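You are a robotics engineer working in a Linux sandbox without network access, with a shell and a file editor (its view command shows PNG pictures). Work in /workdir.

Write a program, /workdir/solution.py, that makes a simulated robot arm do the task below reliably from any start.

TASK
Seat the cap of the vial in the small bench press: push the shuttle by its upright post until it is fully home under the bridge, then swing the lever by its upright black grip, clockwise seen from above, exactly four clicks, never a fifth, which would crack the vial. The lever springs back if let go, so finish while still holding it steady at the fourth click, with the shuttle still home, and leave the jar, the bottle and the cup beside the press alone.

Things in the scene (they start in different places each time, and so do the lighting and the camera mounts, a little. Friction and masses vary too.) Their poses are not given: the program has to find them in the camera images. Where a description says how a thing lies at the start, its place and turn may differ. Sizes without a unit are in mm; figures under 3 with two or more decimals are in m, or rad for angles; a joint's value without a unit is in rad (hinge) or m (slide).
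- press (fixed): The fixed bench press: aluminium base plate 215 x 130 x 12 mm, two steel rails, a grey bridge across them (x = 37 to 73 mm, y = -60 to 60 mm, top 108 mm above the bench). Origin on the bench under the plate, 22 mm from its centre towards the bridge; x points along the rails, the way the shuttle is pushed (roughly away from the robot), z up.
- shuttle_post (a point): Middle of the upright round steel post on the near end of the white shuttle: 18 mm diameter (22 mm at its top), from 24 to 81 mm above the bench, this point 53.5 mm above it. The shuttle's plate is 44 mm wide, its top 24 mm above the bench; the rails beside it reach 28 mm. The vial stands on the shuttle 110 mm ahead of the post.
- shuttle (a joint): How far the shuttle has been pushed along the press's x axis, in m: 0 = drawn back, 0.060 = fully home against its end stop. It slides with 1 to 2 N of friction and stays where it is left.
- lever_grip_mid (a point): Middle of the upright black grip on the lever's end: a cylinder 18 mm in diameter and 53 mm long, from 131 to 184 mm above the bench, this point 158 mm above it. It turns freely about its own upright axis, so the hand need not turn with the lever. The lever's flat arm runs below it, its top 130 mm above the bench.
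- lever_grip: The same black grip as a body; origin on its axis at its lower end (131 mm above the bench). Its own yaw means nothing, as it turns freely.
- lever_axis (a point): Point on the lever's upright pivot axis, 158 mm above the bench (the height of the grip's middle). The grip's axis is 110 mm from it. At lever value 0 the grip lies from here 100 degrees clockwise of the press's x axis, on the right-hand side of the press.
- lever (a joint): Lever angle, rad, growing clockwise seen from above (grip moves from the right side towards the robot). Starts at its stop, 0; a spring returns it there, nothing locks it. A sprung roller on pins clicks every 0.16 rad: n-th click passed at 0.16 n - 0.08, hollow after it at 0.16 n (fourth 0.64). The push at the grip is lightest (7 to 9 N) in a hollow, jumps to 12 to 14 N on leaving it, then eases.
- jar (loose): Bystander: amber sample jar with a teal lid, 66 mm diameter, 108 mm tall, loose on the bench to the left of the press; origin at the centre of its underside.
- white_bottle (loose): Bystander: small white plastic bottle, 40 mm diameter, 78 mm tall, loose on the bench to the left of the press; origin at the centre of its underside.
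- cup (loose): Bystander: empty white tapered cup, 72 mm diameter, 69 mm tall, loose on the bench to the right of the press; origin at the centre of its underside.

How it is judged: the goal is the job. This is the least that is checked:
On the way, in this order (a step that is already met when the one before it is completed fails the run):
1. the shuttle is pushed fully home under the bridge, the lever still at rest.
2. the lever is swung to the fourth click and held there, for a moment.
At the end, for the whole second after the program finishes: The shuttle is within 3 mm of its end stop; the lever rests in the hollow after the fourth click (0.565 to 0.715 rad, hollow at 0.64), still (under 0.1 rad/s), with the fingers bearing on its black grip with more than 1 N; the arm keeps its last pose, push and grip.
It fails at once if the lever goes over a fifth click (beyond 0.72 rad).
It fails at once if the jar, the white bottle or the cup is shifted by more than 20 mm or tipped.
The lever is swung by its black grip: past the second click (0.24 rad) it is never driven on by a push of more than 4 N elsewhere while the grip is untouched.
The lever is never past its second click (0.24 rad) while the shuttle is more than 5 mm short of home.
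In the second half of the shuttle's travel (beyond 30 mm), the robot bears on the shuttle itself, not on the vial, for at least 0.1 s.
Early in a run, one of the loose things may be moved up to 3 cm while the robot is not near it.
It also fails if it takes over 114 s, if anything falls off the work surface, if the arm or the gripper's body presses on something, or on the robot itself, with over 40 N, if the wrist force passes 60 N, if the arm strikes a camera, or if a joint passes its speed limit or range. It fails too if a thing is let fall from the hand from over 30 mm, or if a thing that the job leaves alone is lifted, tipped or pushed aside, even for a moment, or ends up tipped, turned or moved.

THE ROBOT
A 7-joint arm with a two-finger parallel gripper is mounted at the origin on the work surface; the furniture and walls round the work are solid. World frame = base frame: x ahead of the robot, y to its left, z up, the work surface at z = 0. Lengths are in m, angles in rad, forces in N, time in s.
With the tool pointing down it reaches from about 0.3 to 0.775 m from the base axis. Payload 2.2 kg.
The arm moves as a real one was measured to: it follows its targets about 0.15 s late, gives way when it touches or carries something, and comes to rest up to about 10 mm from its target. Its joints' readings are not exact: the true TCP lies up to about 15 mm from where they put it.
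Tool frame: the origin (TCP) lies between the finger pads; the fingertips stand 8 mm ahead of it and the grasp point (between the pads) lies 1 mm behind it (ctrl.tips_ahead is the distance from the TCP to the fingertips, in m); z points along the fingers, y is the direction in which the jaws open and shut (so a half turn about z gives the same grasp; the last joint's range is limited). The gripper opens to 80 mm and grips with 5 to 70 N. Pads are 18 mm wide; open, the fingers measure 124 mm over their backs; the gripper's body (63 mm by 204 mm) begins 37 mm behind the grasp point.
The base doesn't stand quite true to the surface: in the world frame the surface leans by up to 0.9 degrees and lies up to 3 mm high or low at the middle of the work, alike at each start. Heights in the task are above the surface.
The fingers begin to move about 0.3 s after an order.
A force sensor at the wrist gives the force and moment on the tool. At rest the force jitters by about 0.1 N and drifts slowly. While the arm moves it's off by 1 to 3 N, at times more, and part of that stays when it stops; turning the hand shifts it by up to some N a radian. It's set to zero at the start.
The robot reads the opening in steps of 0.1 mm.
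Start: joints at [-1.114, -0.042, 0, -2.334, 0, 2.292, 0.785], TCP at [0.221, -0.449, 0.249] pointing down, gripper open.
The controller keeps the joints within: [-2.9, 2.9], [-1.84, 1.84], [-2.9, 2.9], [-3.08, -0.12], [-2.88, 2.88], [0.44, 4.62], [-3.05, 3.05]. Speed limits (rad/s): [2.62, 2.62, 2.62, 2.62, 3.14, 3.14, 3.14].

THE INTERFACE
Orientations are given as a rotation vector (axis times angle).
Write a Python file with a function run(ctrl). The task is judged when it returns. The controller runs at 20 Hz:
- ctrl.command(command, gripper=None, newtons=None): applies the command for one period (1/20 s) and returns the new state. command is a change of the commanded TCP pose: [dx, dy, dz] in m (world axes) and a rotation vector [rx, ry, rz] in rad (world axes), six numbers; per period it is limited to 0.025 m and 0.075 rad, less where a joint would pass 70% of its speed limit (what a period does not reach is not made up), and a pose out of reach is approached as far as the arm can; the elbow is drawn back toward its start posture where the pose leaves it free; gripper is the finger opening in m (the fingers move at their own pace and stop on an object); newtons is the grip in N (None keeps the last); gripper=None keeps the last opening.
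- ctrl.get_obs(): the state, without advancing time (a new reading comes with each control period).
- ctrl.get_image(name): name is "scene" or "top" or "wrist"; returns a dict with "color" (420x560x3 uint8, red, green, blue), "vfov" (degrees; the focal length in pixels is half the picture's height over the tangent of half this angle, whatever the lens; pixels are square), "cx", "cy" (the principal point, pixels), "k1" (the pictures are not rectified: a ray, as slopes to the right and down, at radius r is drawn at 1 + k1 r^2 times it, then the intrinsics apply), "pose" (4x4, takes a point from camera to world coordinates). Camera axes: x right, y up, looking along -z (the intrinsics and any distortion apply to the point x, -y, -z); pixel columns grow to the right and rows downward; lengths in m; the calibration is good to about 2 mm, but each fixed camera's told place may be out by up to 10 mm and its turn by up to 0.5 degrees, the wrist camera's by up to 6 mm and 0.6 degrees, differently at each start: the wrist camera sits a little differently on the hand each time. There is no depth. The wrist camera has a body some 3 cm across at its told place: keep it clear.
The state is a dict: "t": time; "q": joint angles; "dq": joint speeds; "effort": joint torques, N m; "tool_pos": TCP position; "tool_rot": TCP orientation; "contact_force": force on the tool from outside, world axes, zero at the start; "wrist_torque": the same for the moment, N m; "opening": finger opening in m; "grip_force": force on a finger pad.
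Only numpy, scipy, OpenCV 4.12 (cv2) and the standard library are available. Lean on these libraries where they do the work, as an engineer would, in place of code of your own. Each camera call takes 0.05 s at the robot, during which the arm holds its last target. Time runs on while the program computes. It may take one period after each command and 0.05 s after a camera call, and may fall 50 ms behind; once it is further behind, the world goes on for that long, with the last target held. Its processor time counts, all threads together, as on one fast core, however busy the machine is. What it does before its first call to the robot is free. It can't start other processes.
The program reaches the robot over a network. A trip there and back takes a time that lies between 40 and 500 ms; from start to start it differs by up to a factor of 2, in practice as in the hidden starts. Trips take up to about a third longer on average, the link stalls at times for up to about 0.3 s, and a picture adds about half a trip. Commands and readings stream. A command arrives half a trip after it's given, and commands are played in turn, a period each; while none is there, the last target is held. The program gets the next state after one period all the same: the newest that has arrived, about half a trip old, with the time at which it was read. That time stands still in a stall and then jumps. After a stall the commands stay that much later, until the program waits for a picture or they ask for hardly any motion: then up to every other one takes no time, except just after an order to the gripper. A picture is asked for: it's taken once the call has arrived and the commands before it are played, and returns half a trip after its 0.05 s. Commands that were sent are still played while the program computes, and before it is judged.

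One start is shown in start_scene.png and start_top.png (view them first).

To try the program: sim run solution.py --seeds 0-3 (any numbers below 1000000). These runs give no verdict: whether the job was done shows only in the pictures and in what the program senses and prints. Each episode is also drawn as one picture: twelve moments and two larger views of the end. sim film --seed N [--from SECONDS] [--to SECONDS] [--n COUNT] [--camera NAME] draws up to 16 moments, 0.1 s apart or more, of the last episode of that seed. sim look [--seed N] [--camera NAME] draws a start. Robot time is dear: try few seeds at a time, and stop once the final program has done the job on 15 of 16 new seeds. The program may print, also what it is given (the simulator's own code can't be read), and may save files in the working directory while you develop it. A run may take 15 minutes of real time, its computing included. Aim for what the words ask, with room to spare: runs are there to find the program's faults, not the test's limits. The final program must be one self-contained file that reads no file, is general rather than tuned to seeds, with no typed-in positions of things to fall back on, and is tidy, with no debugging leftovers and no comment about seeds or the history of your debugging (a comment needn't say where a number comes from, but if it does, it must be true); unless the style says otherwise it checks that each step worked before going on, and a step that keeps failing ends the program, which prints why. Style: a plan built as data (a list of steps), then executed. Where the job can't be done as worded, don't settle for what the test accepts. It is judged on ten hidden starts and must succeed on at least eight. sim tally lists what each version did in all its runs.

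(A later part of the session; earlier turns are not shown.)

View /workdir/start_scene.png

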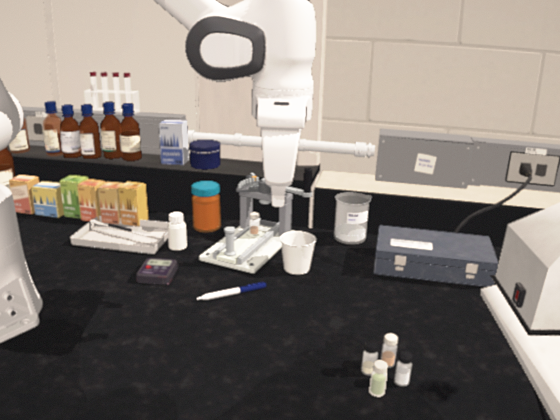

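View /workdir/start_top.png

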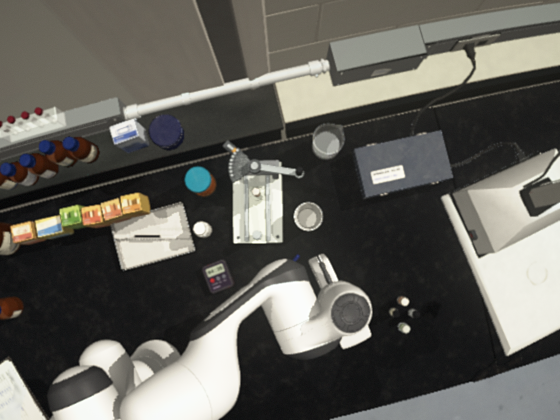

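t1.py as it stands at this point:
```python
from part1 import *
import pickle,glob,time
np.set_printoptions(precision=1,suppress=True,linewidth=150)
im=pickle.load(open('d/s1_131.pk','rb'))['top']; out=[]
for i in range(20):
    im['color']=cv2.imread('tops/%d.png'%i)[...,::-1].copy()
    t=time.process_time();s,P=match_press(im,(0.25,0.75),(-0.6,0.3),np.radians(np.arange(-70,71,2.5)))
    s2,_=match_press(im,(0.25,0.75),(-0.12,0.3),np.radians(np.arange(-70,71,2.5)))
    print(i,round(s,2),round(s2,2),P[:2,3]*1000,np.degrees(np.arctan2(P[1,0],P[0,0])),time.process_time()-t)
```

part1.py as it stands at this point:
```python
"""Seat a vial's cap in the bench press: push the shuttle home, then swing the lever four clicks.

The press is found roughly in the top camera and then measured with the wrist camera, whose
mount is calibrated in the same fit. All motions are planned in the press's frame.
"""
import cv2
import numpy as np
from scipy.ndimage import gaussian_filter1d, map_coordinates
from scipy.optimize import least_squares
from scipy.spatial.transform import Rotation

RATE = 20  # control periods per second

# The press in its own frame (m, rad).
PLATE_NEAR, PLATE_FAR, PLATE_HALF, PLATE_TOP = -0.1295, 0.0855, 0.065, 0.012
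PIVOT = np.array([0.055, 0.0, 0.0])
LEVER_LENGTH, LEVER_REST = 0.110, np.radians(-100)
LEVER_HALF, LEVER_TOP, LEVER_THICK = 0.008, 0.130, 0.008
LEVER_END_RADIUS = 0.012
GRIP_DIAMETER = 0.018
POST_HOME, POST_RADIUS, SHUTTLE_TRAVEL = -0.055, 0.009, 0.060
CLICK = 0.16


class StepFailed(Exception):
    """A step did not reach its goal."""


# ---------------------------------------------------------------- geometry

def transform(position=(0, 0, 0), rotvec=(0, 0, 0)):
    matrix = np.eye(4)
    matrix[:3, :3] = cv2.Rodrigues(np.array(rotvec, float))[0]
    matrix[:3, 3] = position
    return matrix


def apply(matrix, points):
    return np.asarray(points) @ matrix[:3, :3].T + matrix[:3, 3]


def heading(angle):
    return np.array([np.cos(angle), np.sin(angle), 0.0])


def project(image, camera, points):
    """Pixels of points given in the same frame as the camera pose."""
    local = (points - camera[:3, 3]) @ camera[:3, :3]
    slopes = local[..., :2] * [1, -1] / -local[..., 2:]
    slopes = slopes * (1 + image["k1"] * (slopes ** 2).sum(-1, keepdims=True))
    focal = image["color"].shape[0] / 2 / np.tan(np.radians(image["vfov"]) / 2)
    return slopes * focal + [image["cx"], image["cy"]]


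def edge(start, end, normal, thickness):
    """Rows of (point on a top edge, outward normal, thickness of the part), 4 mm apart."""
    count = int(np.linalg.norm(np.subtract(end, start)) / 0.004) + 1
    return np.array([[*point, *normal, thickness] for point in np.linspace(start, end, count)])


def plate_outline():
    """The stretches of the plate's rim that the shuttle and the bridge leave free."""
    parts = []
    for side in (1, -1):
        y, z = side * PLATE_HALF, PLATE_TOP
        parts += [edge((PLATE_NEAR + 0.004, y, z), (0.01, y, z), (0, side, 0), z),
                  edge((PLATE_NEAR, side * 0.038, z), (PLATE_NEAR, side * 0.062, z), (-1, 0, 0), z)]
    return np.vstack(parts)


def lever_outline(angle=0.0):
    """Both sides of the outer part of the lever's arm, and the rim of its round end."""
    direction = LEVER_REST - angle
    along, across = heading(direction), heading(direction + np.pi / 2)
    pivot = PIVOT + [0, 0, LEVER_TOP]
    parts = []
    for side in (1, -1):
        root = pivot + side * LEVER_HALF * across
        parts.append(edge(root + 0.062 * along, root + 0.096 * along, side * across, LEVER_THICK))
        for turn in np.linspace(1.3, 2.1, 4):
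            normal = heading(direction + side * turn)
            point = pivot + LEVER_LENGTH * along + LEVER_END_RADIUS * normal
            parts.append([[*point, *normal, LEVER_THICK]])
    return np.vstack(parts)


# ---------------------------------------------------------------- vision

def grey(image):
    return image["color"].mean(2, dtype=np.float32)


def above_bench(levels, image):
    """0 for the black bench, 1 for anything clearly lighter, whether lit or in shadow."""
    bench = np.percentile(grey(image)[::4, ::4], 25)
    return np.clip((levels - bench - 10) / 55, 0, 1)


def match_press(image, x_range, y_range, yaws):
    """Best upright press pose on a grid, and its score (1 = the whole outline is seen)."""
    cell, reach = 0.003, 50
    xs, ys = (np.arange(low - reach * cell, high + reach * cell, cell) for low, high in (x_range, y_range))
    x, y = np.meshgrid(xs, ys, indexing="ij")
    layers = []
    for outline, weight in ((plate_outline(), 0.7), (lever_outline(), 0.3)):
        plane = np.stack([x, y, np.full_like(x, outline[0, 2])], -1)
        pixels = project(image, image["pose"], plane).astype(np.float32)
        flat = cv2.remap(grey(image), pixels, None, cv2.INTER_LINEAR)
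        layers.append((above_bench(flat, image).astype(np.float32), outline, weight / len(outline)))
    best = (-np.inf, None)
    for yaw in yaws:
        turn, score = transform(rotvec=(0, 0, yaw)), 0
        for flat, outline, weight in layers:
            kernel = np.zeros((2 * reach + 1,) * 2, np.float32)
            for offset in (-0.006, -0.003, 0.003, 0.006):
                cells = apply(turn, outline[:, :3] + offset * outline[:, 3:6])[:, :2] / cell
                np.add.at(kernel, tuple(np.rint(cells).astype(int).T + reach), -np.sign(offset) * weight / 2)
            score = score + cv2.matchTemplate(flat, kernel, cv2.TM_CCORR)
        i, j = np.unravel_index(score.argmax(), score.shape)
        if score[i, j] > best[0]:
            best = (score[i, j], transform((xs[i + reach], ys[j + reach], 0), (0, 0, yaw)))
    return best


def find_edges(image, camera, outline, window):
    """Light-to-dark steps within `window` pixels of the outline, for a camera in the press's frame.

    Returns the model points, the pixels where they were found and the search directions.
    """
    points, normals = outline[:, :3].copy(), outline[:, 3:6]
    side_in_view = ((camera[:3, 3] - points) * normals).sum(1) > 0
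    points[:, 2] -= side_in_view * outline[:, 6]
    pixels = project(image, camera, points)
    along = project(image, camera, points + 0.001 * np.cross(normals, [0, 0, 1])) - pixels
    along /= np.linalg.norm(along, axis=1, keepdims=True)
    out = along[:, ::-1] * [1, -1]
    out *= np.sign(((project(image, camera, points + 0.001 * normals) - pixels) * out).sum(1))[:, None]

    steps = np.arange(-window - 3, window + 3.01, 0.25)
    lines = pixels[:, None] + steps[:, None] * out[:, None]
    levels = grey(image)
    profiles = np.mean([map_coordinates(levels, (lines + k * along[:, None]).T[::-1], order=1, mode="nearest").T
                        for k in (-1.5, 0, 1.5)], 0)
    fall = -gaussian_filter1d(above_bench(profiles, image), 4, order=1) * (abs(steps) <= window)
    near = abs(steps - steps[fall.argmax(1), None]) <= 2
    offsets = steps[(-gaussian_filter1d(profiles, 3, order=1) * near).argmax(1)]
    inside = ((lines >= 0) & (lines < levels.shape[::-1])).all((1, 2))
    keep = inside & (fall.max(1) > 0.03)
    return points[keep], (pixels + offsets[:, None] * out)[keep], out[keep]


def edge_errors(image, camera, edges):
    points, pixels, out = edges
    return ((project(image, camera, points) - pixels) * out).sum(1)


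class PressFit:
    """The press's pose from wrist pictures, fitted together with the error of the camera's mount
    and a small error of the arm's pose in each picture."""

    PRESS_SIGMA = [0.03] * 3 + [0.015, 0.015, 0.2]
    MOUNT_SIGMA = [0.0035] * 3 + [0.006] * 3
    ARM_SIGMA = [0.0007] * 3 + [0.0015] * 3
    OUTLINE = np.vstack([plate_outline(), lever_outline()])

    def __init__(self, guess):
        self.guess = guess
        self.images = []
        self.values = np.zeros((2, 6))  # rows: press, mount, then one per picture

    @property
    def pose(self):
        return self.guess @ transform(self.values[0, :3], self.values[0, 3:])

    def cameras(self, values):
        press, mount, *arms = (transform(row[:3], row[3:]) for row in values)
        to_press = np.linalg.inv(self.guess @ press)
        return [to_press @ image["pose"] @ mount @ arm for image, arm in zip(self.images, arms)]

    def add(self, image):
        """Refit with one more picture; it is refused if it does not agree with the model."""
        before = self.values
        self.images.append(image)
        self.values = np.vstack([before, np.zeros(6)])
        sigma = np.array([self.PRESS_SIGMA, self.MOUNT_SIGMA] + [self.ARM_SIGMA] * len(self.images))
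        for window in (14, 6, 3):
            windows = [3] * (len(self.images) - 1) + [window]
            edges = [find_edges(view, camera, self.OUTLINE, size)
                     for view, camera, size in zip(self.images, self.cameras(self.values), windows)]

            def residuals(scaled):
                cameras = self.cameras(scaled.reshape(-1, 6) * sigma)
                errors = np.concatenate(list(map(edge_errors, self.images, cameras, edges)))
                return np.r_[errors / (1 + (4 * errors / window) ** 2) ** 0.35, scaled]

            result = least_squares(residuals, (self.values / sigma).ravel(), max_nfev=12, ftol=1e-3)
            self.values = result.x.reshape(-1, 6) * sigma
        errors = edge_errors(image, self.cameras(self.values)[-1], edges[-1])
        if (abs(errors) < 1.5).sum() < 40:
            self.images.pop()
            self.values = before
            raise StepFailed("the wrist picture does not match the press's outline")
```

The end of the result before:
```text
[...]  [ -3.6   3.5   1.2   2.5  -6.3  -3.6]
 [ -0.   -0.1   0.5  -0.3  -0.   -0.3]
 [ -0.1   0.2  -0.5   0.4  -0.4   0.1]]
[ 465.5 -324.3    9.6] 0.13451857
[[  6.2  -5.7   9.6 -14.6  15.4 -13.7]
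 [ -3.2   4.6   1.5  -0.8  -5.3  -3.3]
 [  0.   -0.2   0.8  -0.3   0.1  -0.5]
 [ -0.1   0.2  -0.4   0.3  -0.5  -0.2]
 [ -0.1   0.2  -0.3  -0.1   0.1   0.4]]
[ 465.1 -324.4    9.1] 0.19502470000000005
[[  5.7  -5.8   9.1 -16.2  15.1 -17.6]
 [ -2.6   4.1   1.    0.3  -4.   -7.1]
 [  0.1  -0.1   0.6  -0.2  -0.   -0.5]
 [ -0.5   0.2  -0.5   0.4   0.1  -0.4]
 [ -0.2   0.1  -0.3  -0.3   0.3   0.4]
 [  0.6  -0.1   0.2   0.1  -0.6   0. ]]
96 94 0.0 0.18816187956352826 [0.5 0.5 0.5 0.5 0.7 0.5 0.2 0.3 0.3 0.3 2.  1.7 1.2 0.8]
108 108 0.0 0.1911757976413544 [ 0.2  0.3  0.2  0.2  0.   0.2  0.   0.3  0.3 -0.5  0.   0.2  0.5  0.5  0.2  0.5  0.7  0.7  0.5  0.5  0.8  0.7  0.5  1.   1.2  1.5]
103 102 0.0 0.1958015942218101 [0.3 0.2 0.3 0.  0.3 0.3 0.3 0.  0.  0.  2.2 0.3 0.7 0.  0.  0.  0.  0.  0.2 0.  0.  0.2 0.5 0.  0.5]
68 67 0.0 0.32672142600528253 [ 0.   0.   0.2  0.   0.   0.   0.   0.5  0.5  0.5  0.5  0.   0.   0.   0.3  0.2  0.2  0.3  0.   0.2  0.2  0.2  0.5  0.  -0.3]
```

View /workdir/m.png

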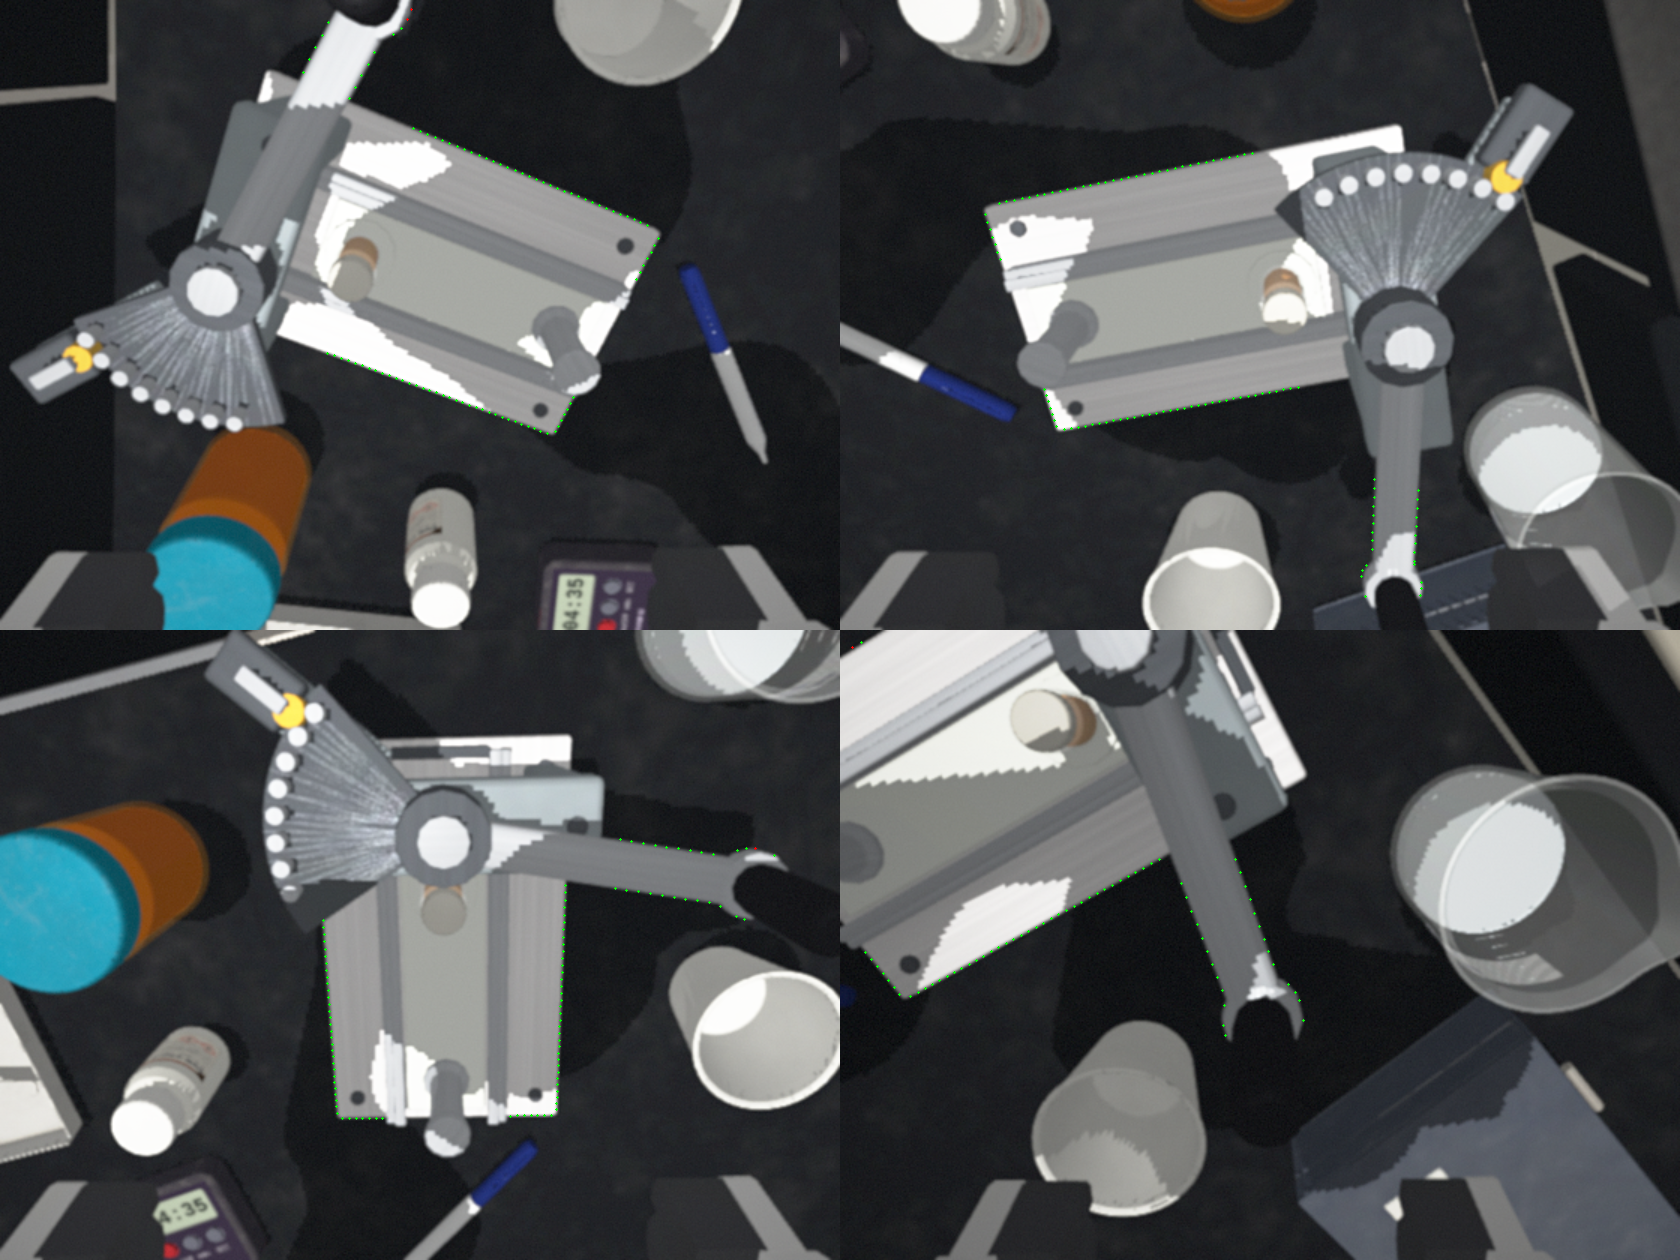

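```bash
cd /workdir; sed -i 's/for offset in (-0.006, -0.003, 0.003, 0.006):/for offset in (-0.007, -0.004, 0.005, 0.009):/' part1.py; OMP_NUM_THREADS=1 python3 t1.py | awk '{printf "%s/%s ",$2,$3}'
cat > part2.py <<'E'


# ---------------------------------------------------------------- arm

def hand(position, yaw, tilt=0.0):
    """A tool pose pointing down, with the camera's side towards `yaw` and the fingers tilted that way."""
    return transform(position, Rotation.from_euler("xyz", [np.pi, -tilt, yaw]).as_rotvec())


def difference(goal, start):
    turn = Rotation.from_matrix(goal[:3, :3] @ start[:3, :3].T).as_rotvec()
    return np.r_[goal[:3, 3] - start[:3, 3], turn]


def shifted(pose, change):
    result = transform(pose[:3, 3] + change[:3], change[3:])
    result[:3, :3] = result[:3, :3] @ pose[:3, :3]
    return result


class Arm:
    """Keeps track of the commanded tool pose and streams smooth motions."""

    def __init__(self, ctrl):
        self.ctrl = ctrl
        self.state = ctrl.get_obs()
        self.target = self.pose

    @property
    def pose(self):
        return transform(self.state["tool_pos"], self.state["tool_rot"])

    def command(self, target, **gripper):
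        self.state = self.ctrl.command(difference(target, self.target), **gripper)
        self.target = target

    def hold(self, seconds, **gripper):
        for _ in range(round(seconds * RATE)):
            self.command(self.target, **gripper)

    def rest(self):
        """Wait until all commands are played and the arm is still; returns a wrist picture."""
        self.hold(0.4)
        for _ in range(5):
            image = self.ctrl.get_image("wrist")
            self.hold(0.1)
            if abs(self.state["dq"]).max() < 0.015:
                break
        return image

    def move(self, goal, speed=0.2, turn_speed=0.9):
        start, change = self.target, difference(goal, self.target)
        seconds = max(np.linalg.norm(change[:3]) / speed, np.linalg.norm(change[3:]) / turn_speed, 0.2)
        for phase in np.linspace(0, 1, int(1.5 * seconds * RATE) + 1)[1:]:
            self.command(shifted(start, phase ** 2 * (3 - 2 * phase) * change))

    def settle(self, goal, tolerance):
        """Shift the target until the measured pose is at the goal, as the arm stops short of it."""
        for _ in range(5):
            self.rest()
            error = difference(goal, self.pose)
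            if np.linalg.norm(error[:3]) < tolerance:
                return
            self.move(shifted(self.target, 0.8 * error))
        raise StepFailed(f"the hand stays {1000 * np.linalg.norm(error[:3]):.0f} mm from its goal")
E
cat > dbg.py <<'E'

import pickle as _pk, numpy as _np
class _Spy:
    def __init__(s,c): s.c=c; s.log=[]; s.ims=[]; s.tips_ahead=c.tips_ahead; s.MotionError=c.MotionError; s.sum=_np.zeros(3); s.marks={}
    def get_obs(s): return s.c.get_obs()
    def command(s,cmd,**k):
        o=s.c.command(cmd,**k); s.sum=s.sum+cmd[:3]; s.log.append(dict(o,cp=s.sum)); return o
    def get_image(s,n):
        im=s.c.get_image(n); s.ims.append((n,len(s.log),im)); return im
    def save(s,**k):
        tag=int(abs(s.ims[0][2]['pose'][0,3])*1e6)
        _pk.dump(dict(log=s.log,ims=s.ims,marks=s.marks,**k),open('/workdir/d/r_%d.pk'%tag,'wb')); print('saved',tag)
E
cat > body2.py <<'E'
def run(ctrl):
    np.set_printoptions(precision=1,suppress=True,linewidth=150)
    ctrl=_Spy(ctrl); fit=None
    try:
        s,P=match_press(ctrl.get_image('top'),(0.25,0.75),(-0.6,0.3),np.radians(np.arange(-70,71,2.5)))
        a=Arm(ctrl); yaw=np.arctan2(P[1,0],P[0,0]); x,y=P[:2,3]
        a.move(shifted(a.target,np.r_[0,0,0.03,0,0,0]))
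        for p,dy in [((-0.03,0.0,0.29),-1.1),((0.0,0,0.29),0.15),((0.0,-0.04,0.29),1.4)]:
            a.move(P@hand(p,dy)); im=a.rest()
            if fit is None:
                s,P=match_press(im,(x-.04,x+.04),(y-.04,y+.04),yaw+np.radians(np.arange(-8,8.1,1))); print(s); fit=PressFit(P)
            fit.add(im); print(a.state['t'],fit.pose[:3,3]*1000,fit.values[:2].ravel()*1000)
        P=fit.pose
        def rel(M=None): return apply(np.linalg.inv(fit.pose),(a.pose if M is None else M)[:3,3])*1000
        def F(): return a.state['contact_force']@fit.pose[:3,:3]
        a.command(a.target,gripper=0.0,newtons=20)
        a.move(P@hand((-0.15,0,0.22),0,0.25)); a.move(P@hand((-0.15,0,0.11),0,0.25)); a.settle(P@hand((-0.15,0,0.11),0,0.25),0.003)
        a.move(shifted(a.target,np.r_[0,0,-0.047,0,0,0]),0.06); a.settle(P@hand((-0.15,0,0.063),0,0.25),0.003)
        print('start',a.state['t'],rel(),rel(a.target),F()); ctrl.marks['push']=len(ctrl.log); f0=F()
        a.move(shifted(a.target,np.r_[P[:3,0]*0.068,0,0,0]),0.03)
        for i in range(10):
            a.rest(); print(a.state['t'],rel(),rel(a.target),F()-f0)
            if (F()-f0)[0]<-9: break
            a.move(shifted(a.target,np.r_[P[:3,0]*0.004,0,0,0]),0.02)
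        ctrl.marks['pushend']=len(ctrl.log)
        a.move(shifted(a.target,np.r_[-P[:3,0]*0.03,0,0,0]),0.06)
        a.move(P@hand((-0.10,0,0.25),0,0.25)); a.command(a.target,gripper=0.06)
        def G(th,z): return hand(PIVOT+LEVER_LENGTH*heading(LEVER_REST-th)+[0,0,z],LEVER_REST-th+np.pi)
        a.move(P@G(0,0.225)); fit.add(a.rest()); P=fit.pose; print(a.state['t'],fit.pose[:3,3]*1000,fit.values.ravel()*1000)
        a.settle(P@G(0,0.225),0.003)
        a.move(shifted(a.target,np.r_[-P[:3,2]*0.062,0,0,0]),0.06); a.settle(P@G(0,0.163),0.002)
        print('pre',a.state['t'],rel(),F()); f0=F(); ctrl.marks['grasp']=len(ctrl.log)
        a.hold(1.5,gripper=0.0,newtons=30); a.rest(); print('grasp',rel(),F()-f0,a.state['opening'],a.state['grip_force'])
        bias=difference(a.target,P@G(0,0.163)); ctrl.marks['swing']=len(ctrl.log)
        def ang():
            r=rel()/1000-PIVOT; return (LEVER_REST-np.arctan2(r[1],r[0]))
        th=0
        while ang()<0.64 and th<0.95:
            th+=0.003; a.command(shifted(P@G(th,0.163),bias))
            if round(th/0.003)%40==0: a.rest()
        a.rest(); a.hold(1); print(th,ang(),F()-f0,a.state['t'])
    finally:
        ctrl.save(P=fit.pose,values=fit.values,guess=fit.guess)
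E
cat part1.py part2.py dbg.py body2.py > p2.py; sim run p2.py --seeds 0-0
```

```text
seed 0: stopped at 0.71 s: the program stopped with an error, or used up its computing time (0.71 s)
  peaks (forces smoothed over 0.04 s; joint_speed as a share of its limit): {'wrist_N': 0.05, 'joint_speed': 0.0}
  printed:
    Traceback (most recent call last):
      File "/workdir/p2.py", line 284, in run
        s,P=match_press(ctrl.get_image('top'),(0.25,0.75),(-0.6,0.3),np.radians(np.arange(-70,71,2.5)))
            ~~~~~~~~~~~^^^^^^^^^^^^^^^^^^^^^^^^^^^^^^^^^^^^^^^^^^^^^^^^^^^^^^^^^^^^^^^^^^^^^^^^^^^^^^^^
      File "/workdir/p2.py", line 117, in match_press
        np.add.at(kernel, tuple(np.rint(cells).astype(int).T + reach), -np.sign(offset) * weight / 2)
        ~~~~~~~~~^^^^^^^^^^^^^^^^^^^^^^^^^^^^^^^^^^^^^^^^^^^^^^^^^^^^^^^^^^^^^^^^^^^^^^^^^^^^^^^^^^^^
    IndexError: index 101 is out of bounds for axis 1 with size 101
    
    During handling of the above exception, another exception occurred:
    
    Traceback (most recent call last):
      File "/workdir/p2.py", line 322, in run
        ctrl.save(P=fit.pose,values=fit.values,guess=fit.guess)
                    ^^^^^^^^
    AttributeError: 'NoneType' object has no attribute 'pose'
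1 run
Traceback (most recent call last):
  File "/workdir/t1.py", line 7, in <module>
    t=time.process_time();s,P=match_press(im,(0.25,0.75),(-0.6,0.3),np.radians(np.arange(-70,71,2.5)))
                              ~~~~~~~~~~~^^^^^^^^^^^^^^^^^^^^^^^^^^^^^^^^^^^^^^^^^^^^^^^^^^^^^^^^^^^^^
  File "/workdir/part1.py", line 117, in match_press
    np.add.at(kernel, tuple(np.rint(cells).astype(int).T + reach), -np.sign(offset) * weight / 2)
    ~~~~~~~~~^^^^^^^^^^^^^^^^^^^^^^^^^^^^^^^^^^^^^^^^^^^^^^^^^^^^^^^^^^^^^^^^^^^^^^^^^^^^^^^^^^^^
IndexError: index 101 is out of bounds for axis 1 with size 101
```

```bash
cd /workdir; sed -i 's/cell, reach = 0.003, 50/cell, reach = 0.003, 53/' part1.py; OMP_NUM_THREADS=1 python3 t1.py | awk '{printf "%s/%s ",$2,$3}' && cat part1.py part2.py dbg.py body2.py > p2.py && sim run p2.py --seeds 0-0
```

```text
0.9/0.48 0.91/0.52 0.86/0.59 0.95/0.51 0.86/0.56 0.95/0.59 0.82/0.54 0.88/0.55 0.92/0.59 0.91/0.56 0.83/0.46 0.88/0.52 0.94/0.52 0.75/0.46 0.87/0.43 0.76/0.54 0.95/0.59 0.8/0.54 0.94/0.51 0.77/0.47 seed 0: ran (73.94 s, 0.47 s of it while the program computed)
  peaks (forces smoothed over 0.04 s; joint_speed as a share of its limit): {'wrist_N': 13.37, 'joint_speed': 0.29}
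  printed:
    0.72171646
    4.175 [ 462.6 -320.7    9.7] [  3.5  -1.9   9.7  -8.4   4.2 -11.4   0.    0.   -0.1  -0.9   1.1   0.4]
    7.5833 [ 465.  -324.3    9.5] [  5.7  -5.6   9.5 -11.3  10.  -11.9  -1.4   2.4   0.7   3.9  -1.5  -1.1]
    10.85 [ 464.9 -324.9    9.6] [  5.5  -6.3   9.6 -13.8  14.9 -12.8  -2.6   3.9   1.3   0.1  -6.   -3.1]
    start 20.7583 [-150.     0.8   64.3] [-148.9   -3.9   61.4] [-0.6 -0.2 -0.2]
    25.5333 [-85.3  -0.4  64.9] [-80.9  -3.9  61.4] [-2.   0.1  1.3]
    26.9167 [-81.5  -0.4  65. ] [-76.9  -3.9  61.4] [-1.9  0.   1.3]
    28.4167 [-77.3  -0.3  65. ] [-72.9  -3.9  61.4] [-2.1  0.1  1.7]
    30.1333 [-73.3  -0.4  65. ] [-68.9  -3.9  61.4] [-1.9  0.2  1.4]
    31.6833 [-70.4  -0.6  65. ] [-64.9  -3.9  61.4] [-4.8  1.8  3.3]
    33.2833 [-70.1  -0.5  65. ] [-60.9  -3.9  61.4] [-8.6  2.3  4.6]
    34.8417 [-69.8  -0.5  65.1] [-56.9  -3.9  61.4] [-12.1   2.8   5.6]
    40.5583 [ 464.7 -324.9    9.6] [  5.4  -6.3   9.6 -15.4  14.7 -13.5  -2.4   3.6   1.2   0.7  -5.6  -3.8  -0.    0.1   0.1   0.1  -0.   -0.3  -0.1   0.   -0.2  -0.3   0.2   0.3
      -0.2   0.1   0.2   0.3  -0.3  -0.1   0.2  -0.1  -0.   -0.   -0.2  -0.1]
    pre 46.1417 [  35.7 -108.2  163.5] [-1.1 -1.1  0.2]
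    grasp [  35.5 -108.2  163.3] [-1.6  1.   3.4] 0.017407 29.998798370361328
    0.8280000000000006 0.6764216905124456 [ 5.7 -6.6  2.2] 72.1917
    saved 359131
seed 0 drawn, picture: /workdir/pics/film_5_0.png
1 run
```

```bash
cd /workdir; cat > plot.py <<'E'
from part1 import *
import pickle,sys
import matplotlib; matplotlib.use('Agg'); import matplotlib.pyplot as plt
d=pickle.load(open(sys.argv[1],'rb'));L=d['log'];P=d['P'];m=d['marks']
g=lambda k:np.array([l[k] for l in L])
p=apply(np.linalg.inv(P),g('tool_pos'))-PIVOT;F=g('contact_force')@P[:3,:3];t=g('t')
th=LEVER_REST-np.arctan2(p[:,1],p[:,0]);r=np.hypot(p[:,0],p[:,1]);i=m['swing'];F=F-F[m['grasp']-1]
a=LEVER_REST-th;Ft=-(F[:,0]*np.sin(a)-F[:,1]*np.cos(a));Fr=F[:,0]*np.cos(a)+F[:,1]*np.sin(a)
f,x=plt.subplots(2,2,figsize=(16,10));x=x.ravel()
x[0].plot(t[i:],th[i:],'.-');x[1].plot(th[i:],Ft[i:],'.-');x[1].plot(th[i:],Fr[i:]);x[1].plot(th[i:],F[i:,2]);x[2].plot(t[i:],Ft[i:]);x[3].plot(th[i:],r[i:]*1000-110);x[3].plot(th[i:],p[i:,2]*1000-163)
for k in x:k.grid()
plt.tight_layout();plt.savefig('m.png')
a=[im['color'][...,::-1] for n,k,im in d['ims'] if k>=m['grasp']-3]; b=[im['color'][...,::-1] for n,k,im in d['ims'] if k<=m['pushend']]
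cv2.imwrite('m2.png',np.vstack([np.hstack([b[-1],a[0]]),np.hstack([a[1],a[-1]])]))
E
python3 plot.py d/r_359131.pk
```

View /workdir/m.png

View /workdir/m2.png

View /workdir/pics/film_5_0.png

```text
Traceback (most recent call last):
  File "/workdir/plot.py", line 3, in <module>
    import matplotlib; matplotlib.use('Agg'); import matplotlib.pyplot as plt
    ^^^^^^^^^^^^^^^^^
ModuleNotFoundError: No module named 'matplotlib'
```

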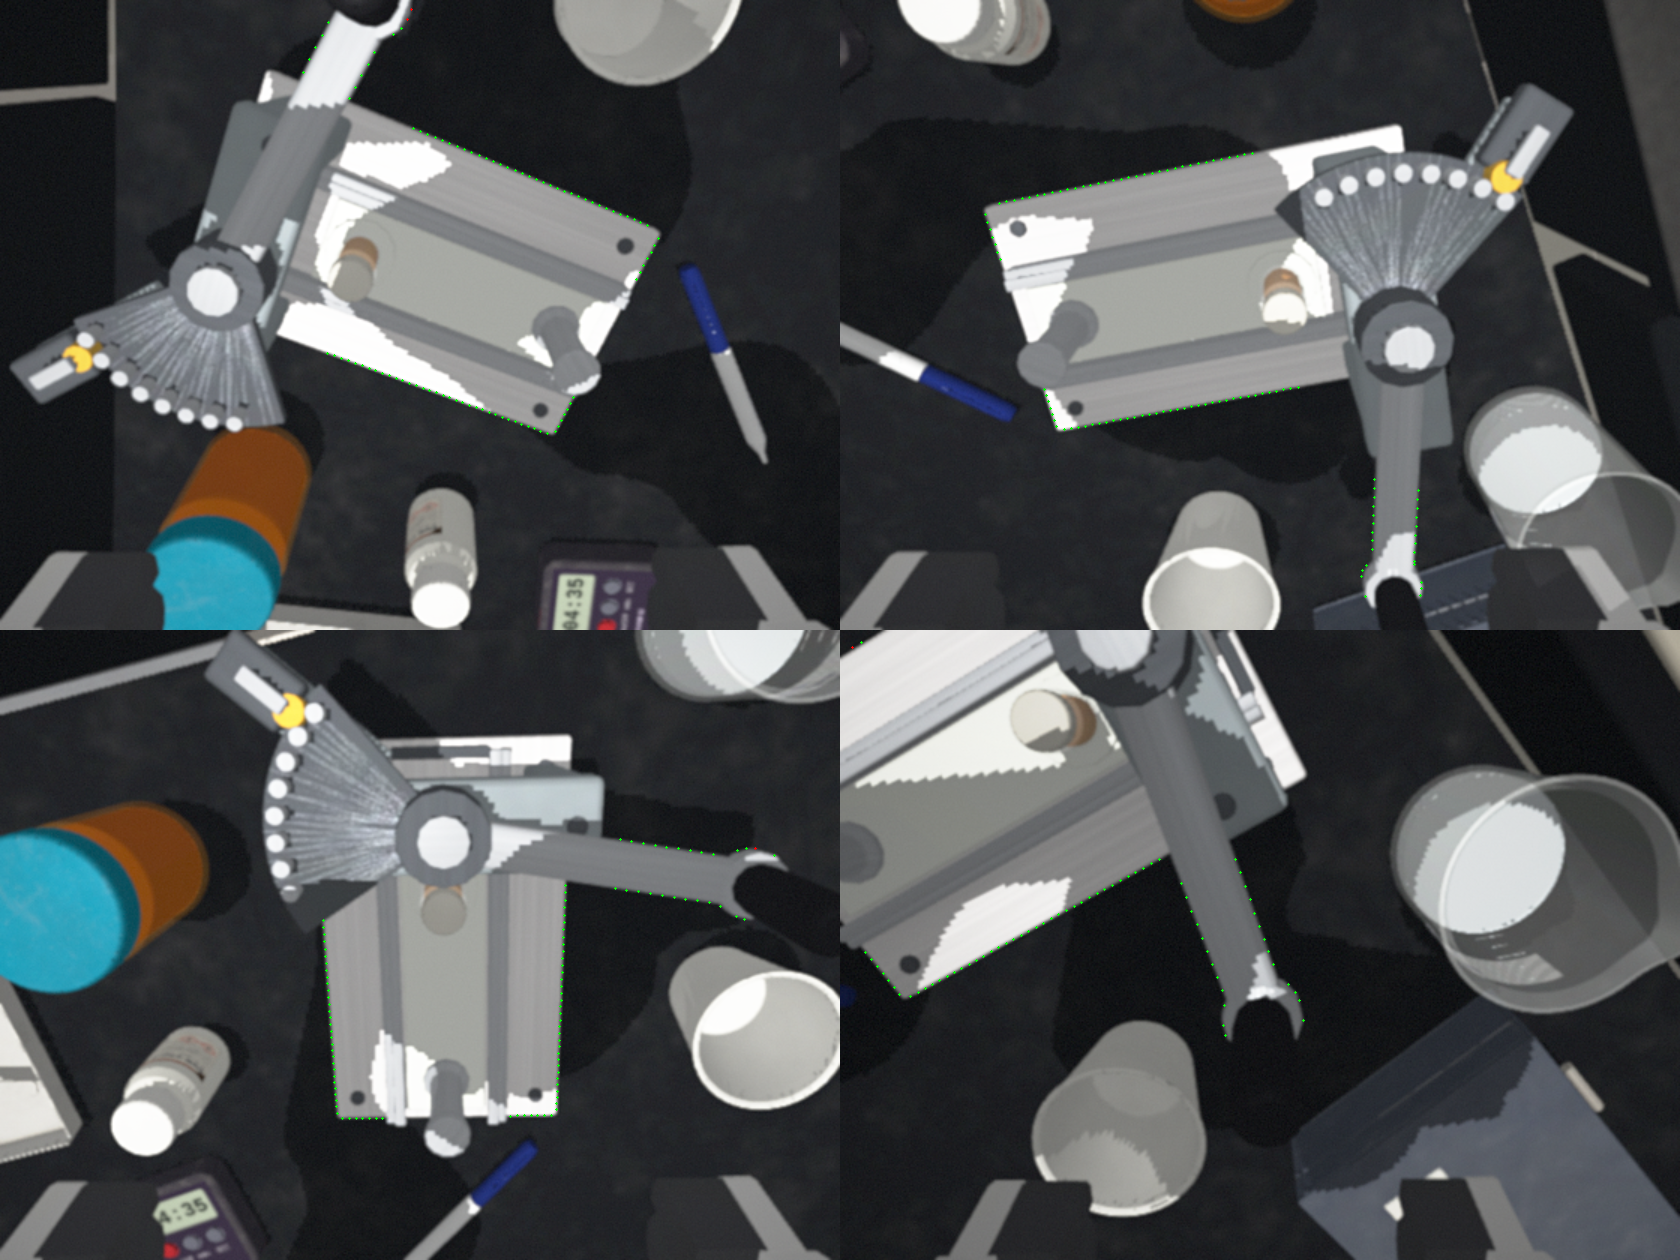

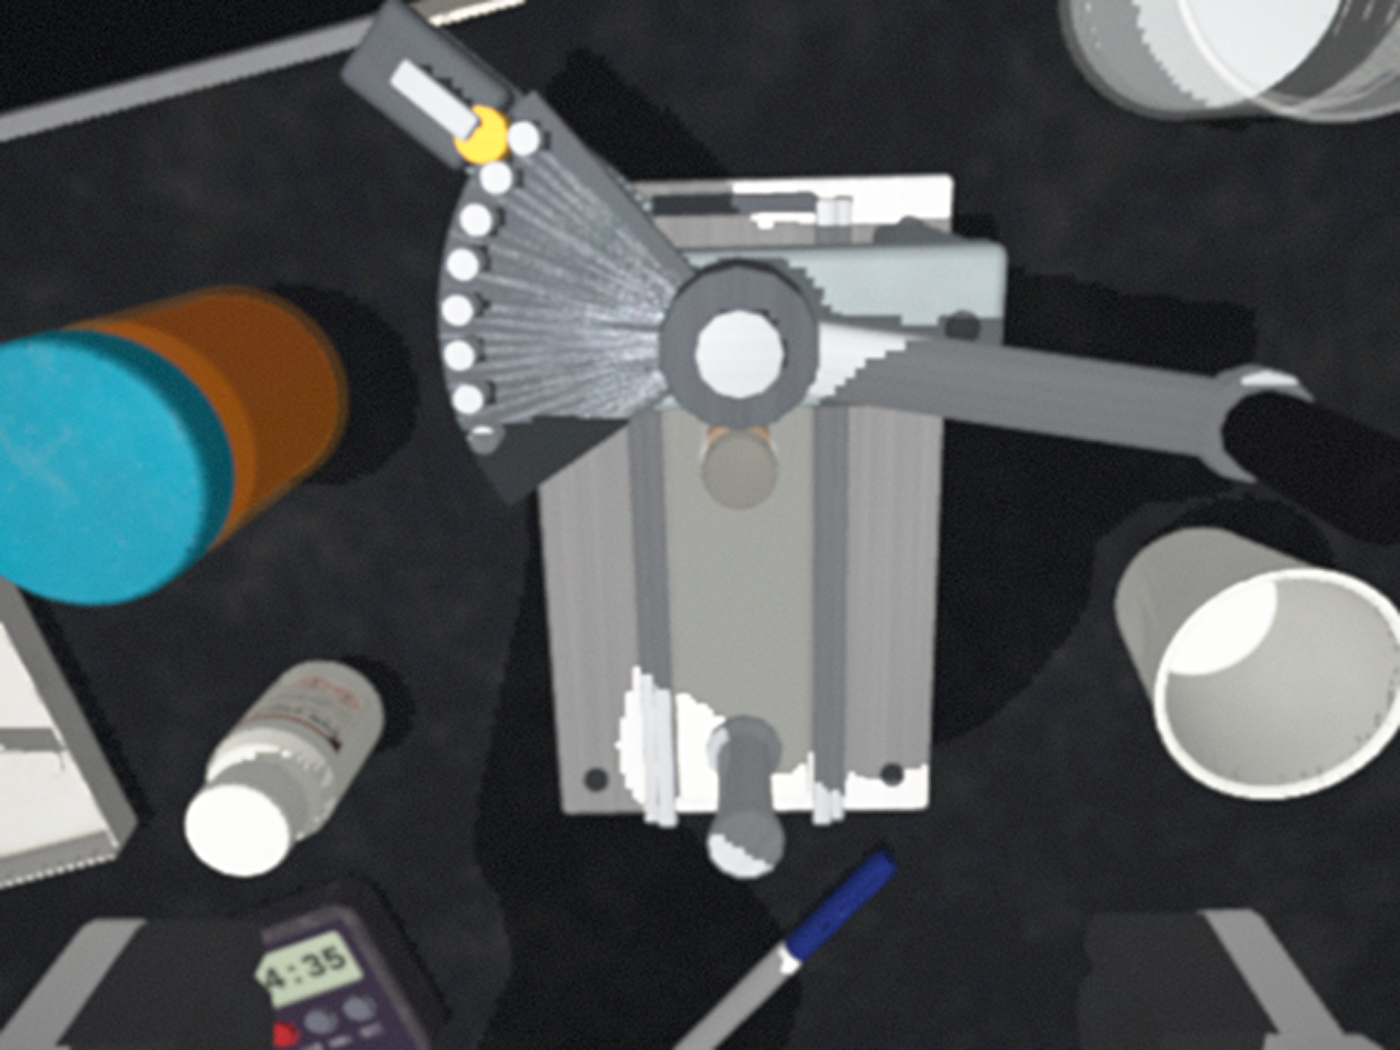

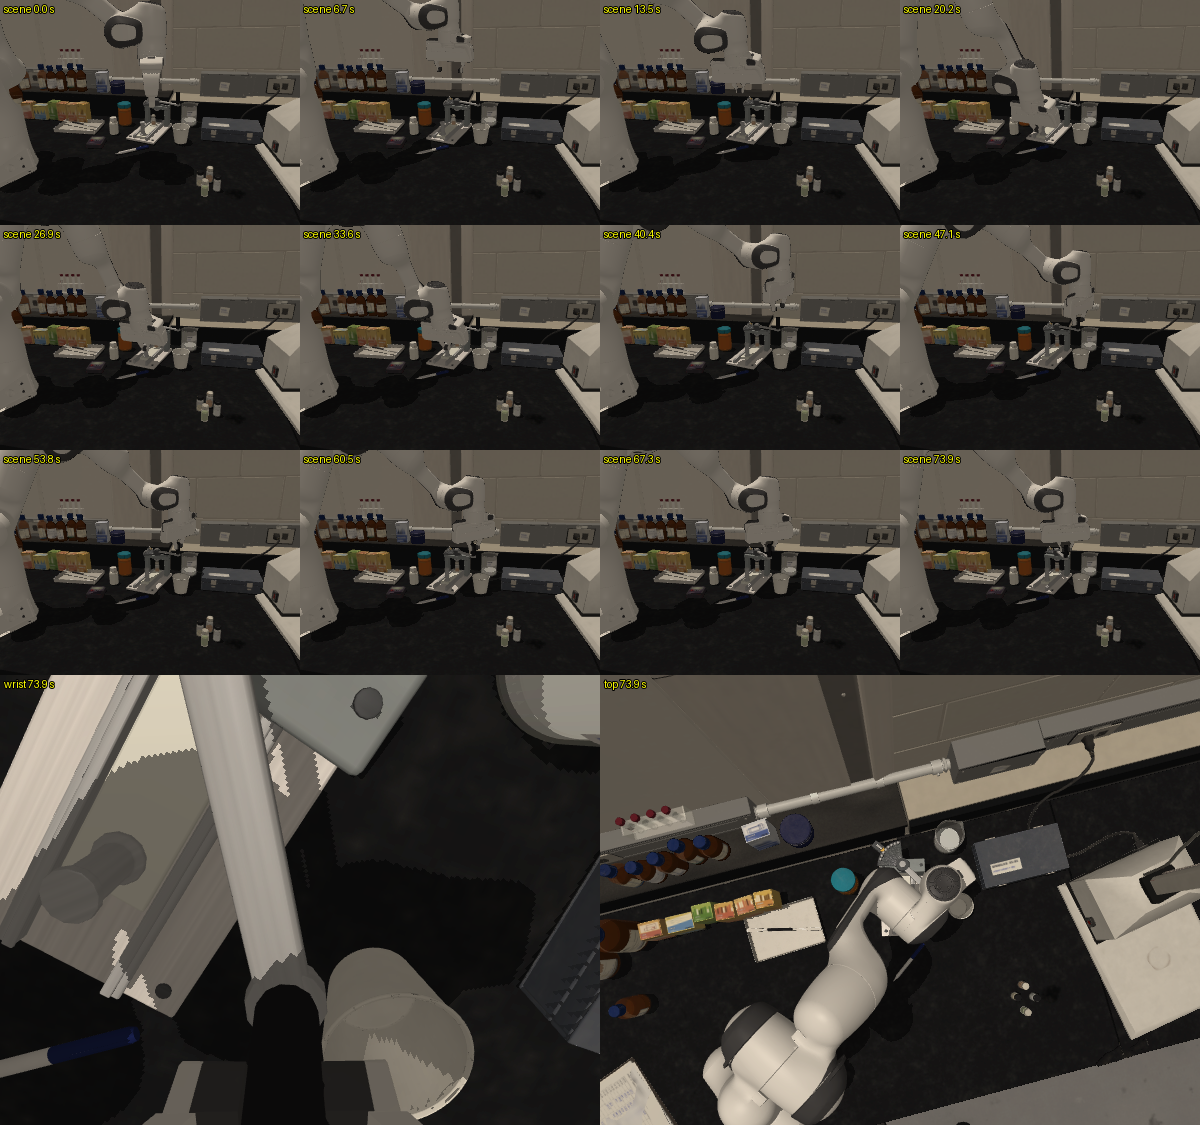

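```bash
cd /workdir; cat > plot.py <<'E'
from part1 import *
import pickle,sys
def plot(x,ys,W=800,H=450):
    im=np.full((H,W,3),255,np.uint8);lo=min(y.min() for y in ys);hi=max(y.max() for y in ys)
    X=lambda v:(50+(v-x.min())/np.ptp(x)*(W-60));Y=lambda v:(H-25-(v-lo)/(hi-lo)*(H-35))
    def ticks(a,b):
        s=10**np.floor(np.log10((b-a)/10));s*=[k for k in (1,2,4,10) if (b-a)/(s*k)<20][0];return np.arange(np.ceil(a/s)*s,b,s)
    for v in ticks(x.min(),x.max()):cv2.line(im,(int(X(v)),0),(int(X(v)),H),(220,)*3);cv2.putText(im,'%g'%round(v,3),(int(X(v))-12,H-8),0,.38,(0,0,0))
    for v in ticks(lo,hi):cv2.line(im,(0,int(Y(v))),(W,int(Y(v))),(220,)*3);cv2.putText(im,'%g'%round(v,3),(2,int(Y(v))),0,.4,(0,0,0))
    for y,c in zip(ys,[(200,0,0),(0,0,220),(0,150,0)]):cv2.polylines(im,[np.c_[X(x),Y(y)].astype(np.int32)],0,c,1,16)
    return im
def load(f):
    d=pickle.load(open(f,'rb'));L=d['log'];P=d['P'];m=d['marks']
    g=lambda k:np.array([l[k] for l in L])
    p=apply(np.linalg.inv(P),g('tool_pos'))-PIVOT;F=g('contact_force')@P[:3,:3];t=g('t')
    c=apply(np.linalg.inv(P),g('cp')+L[0]['tool_pos'])-PIVOT;tc=LEVER_REST-np.arctan2(c[:,1],c[:,0])
    th=LEVER_REST-np.arctan2(p[:,1],p[:,0]);r=np.hypot(p[:,0],p[:,1]);i=m['swing'];F=F-F[m['grasp']-1]
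    a=LEVER_REST-th;Ft=-(F[:,0]*np.sin(a)-F[:,1]*np.cos(a));Fr=F[:,0]*np.cos(a)+F[:,1]*np.sin(a)
    return d,[v[i:] for v in (t,th,tc,Ft,Fr,F[:,2],r*1000-110,p[:,2]*1000-163)]
if __name__=='__main__':
    d,(t,th,tc,Ft,Fr,Fz,r,z)=load(sys.argv[1]);m=d['marks']
    cv2.imwrite('m.png',np.vstack([np.hstack([plot(t,[th,tc]),plot(th,[Ft,Fr,Fz])]),np.hstack([plot(t,[Ft]),plot(th,[r,z])])]))
    a=[im['color'][...,::-1] for n,k,im in d['ims'] if k>=m['grasp']-3]; b=[im['color'][...,::-1] for n,k,im in d['ims'] if k<=m['pushend']]
    cv2.imwrite('m2.png',np.vstack([np.hstack([b[-1],a[0]]),np.hstack([a[1],a[-1]])]))
E
python3 plot.py d/r_359131.pk
```

View /workdir/m.png

View /workdir/m2.png

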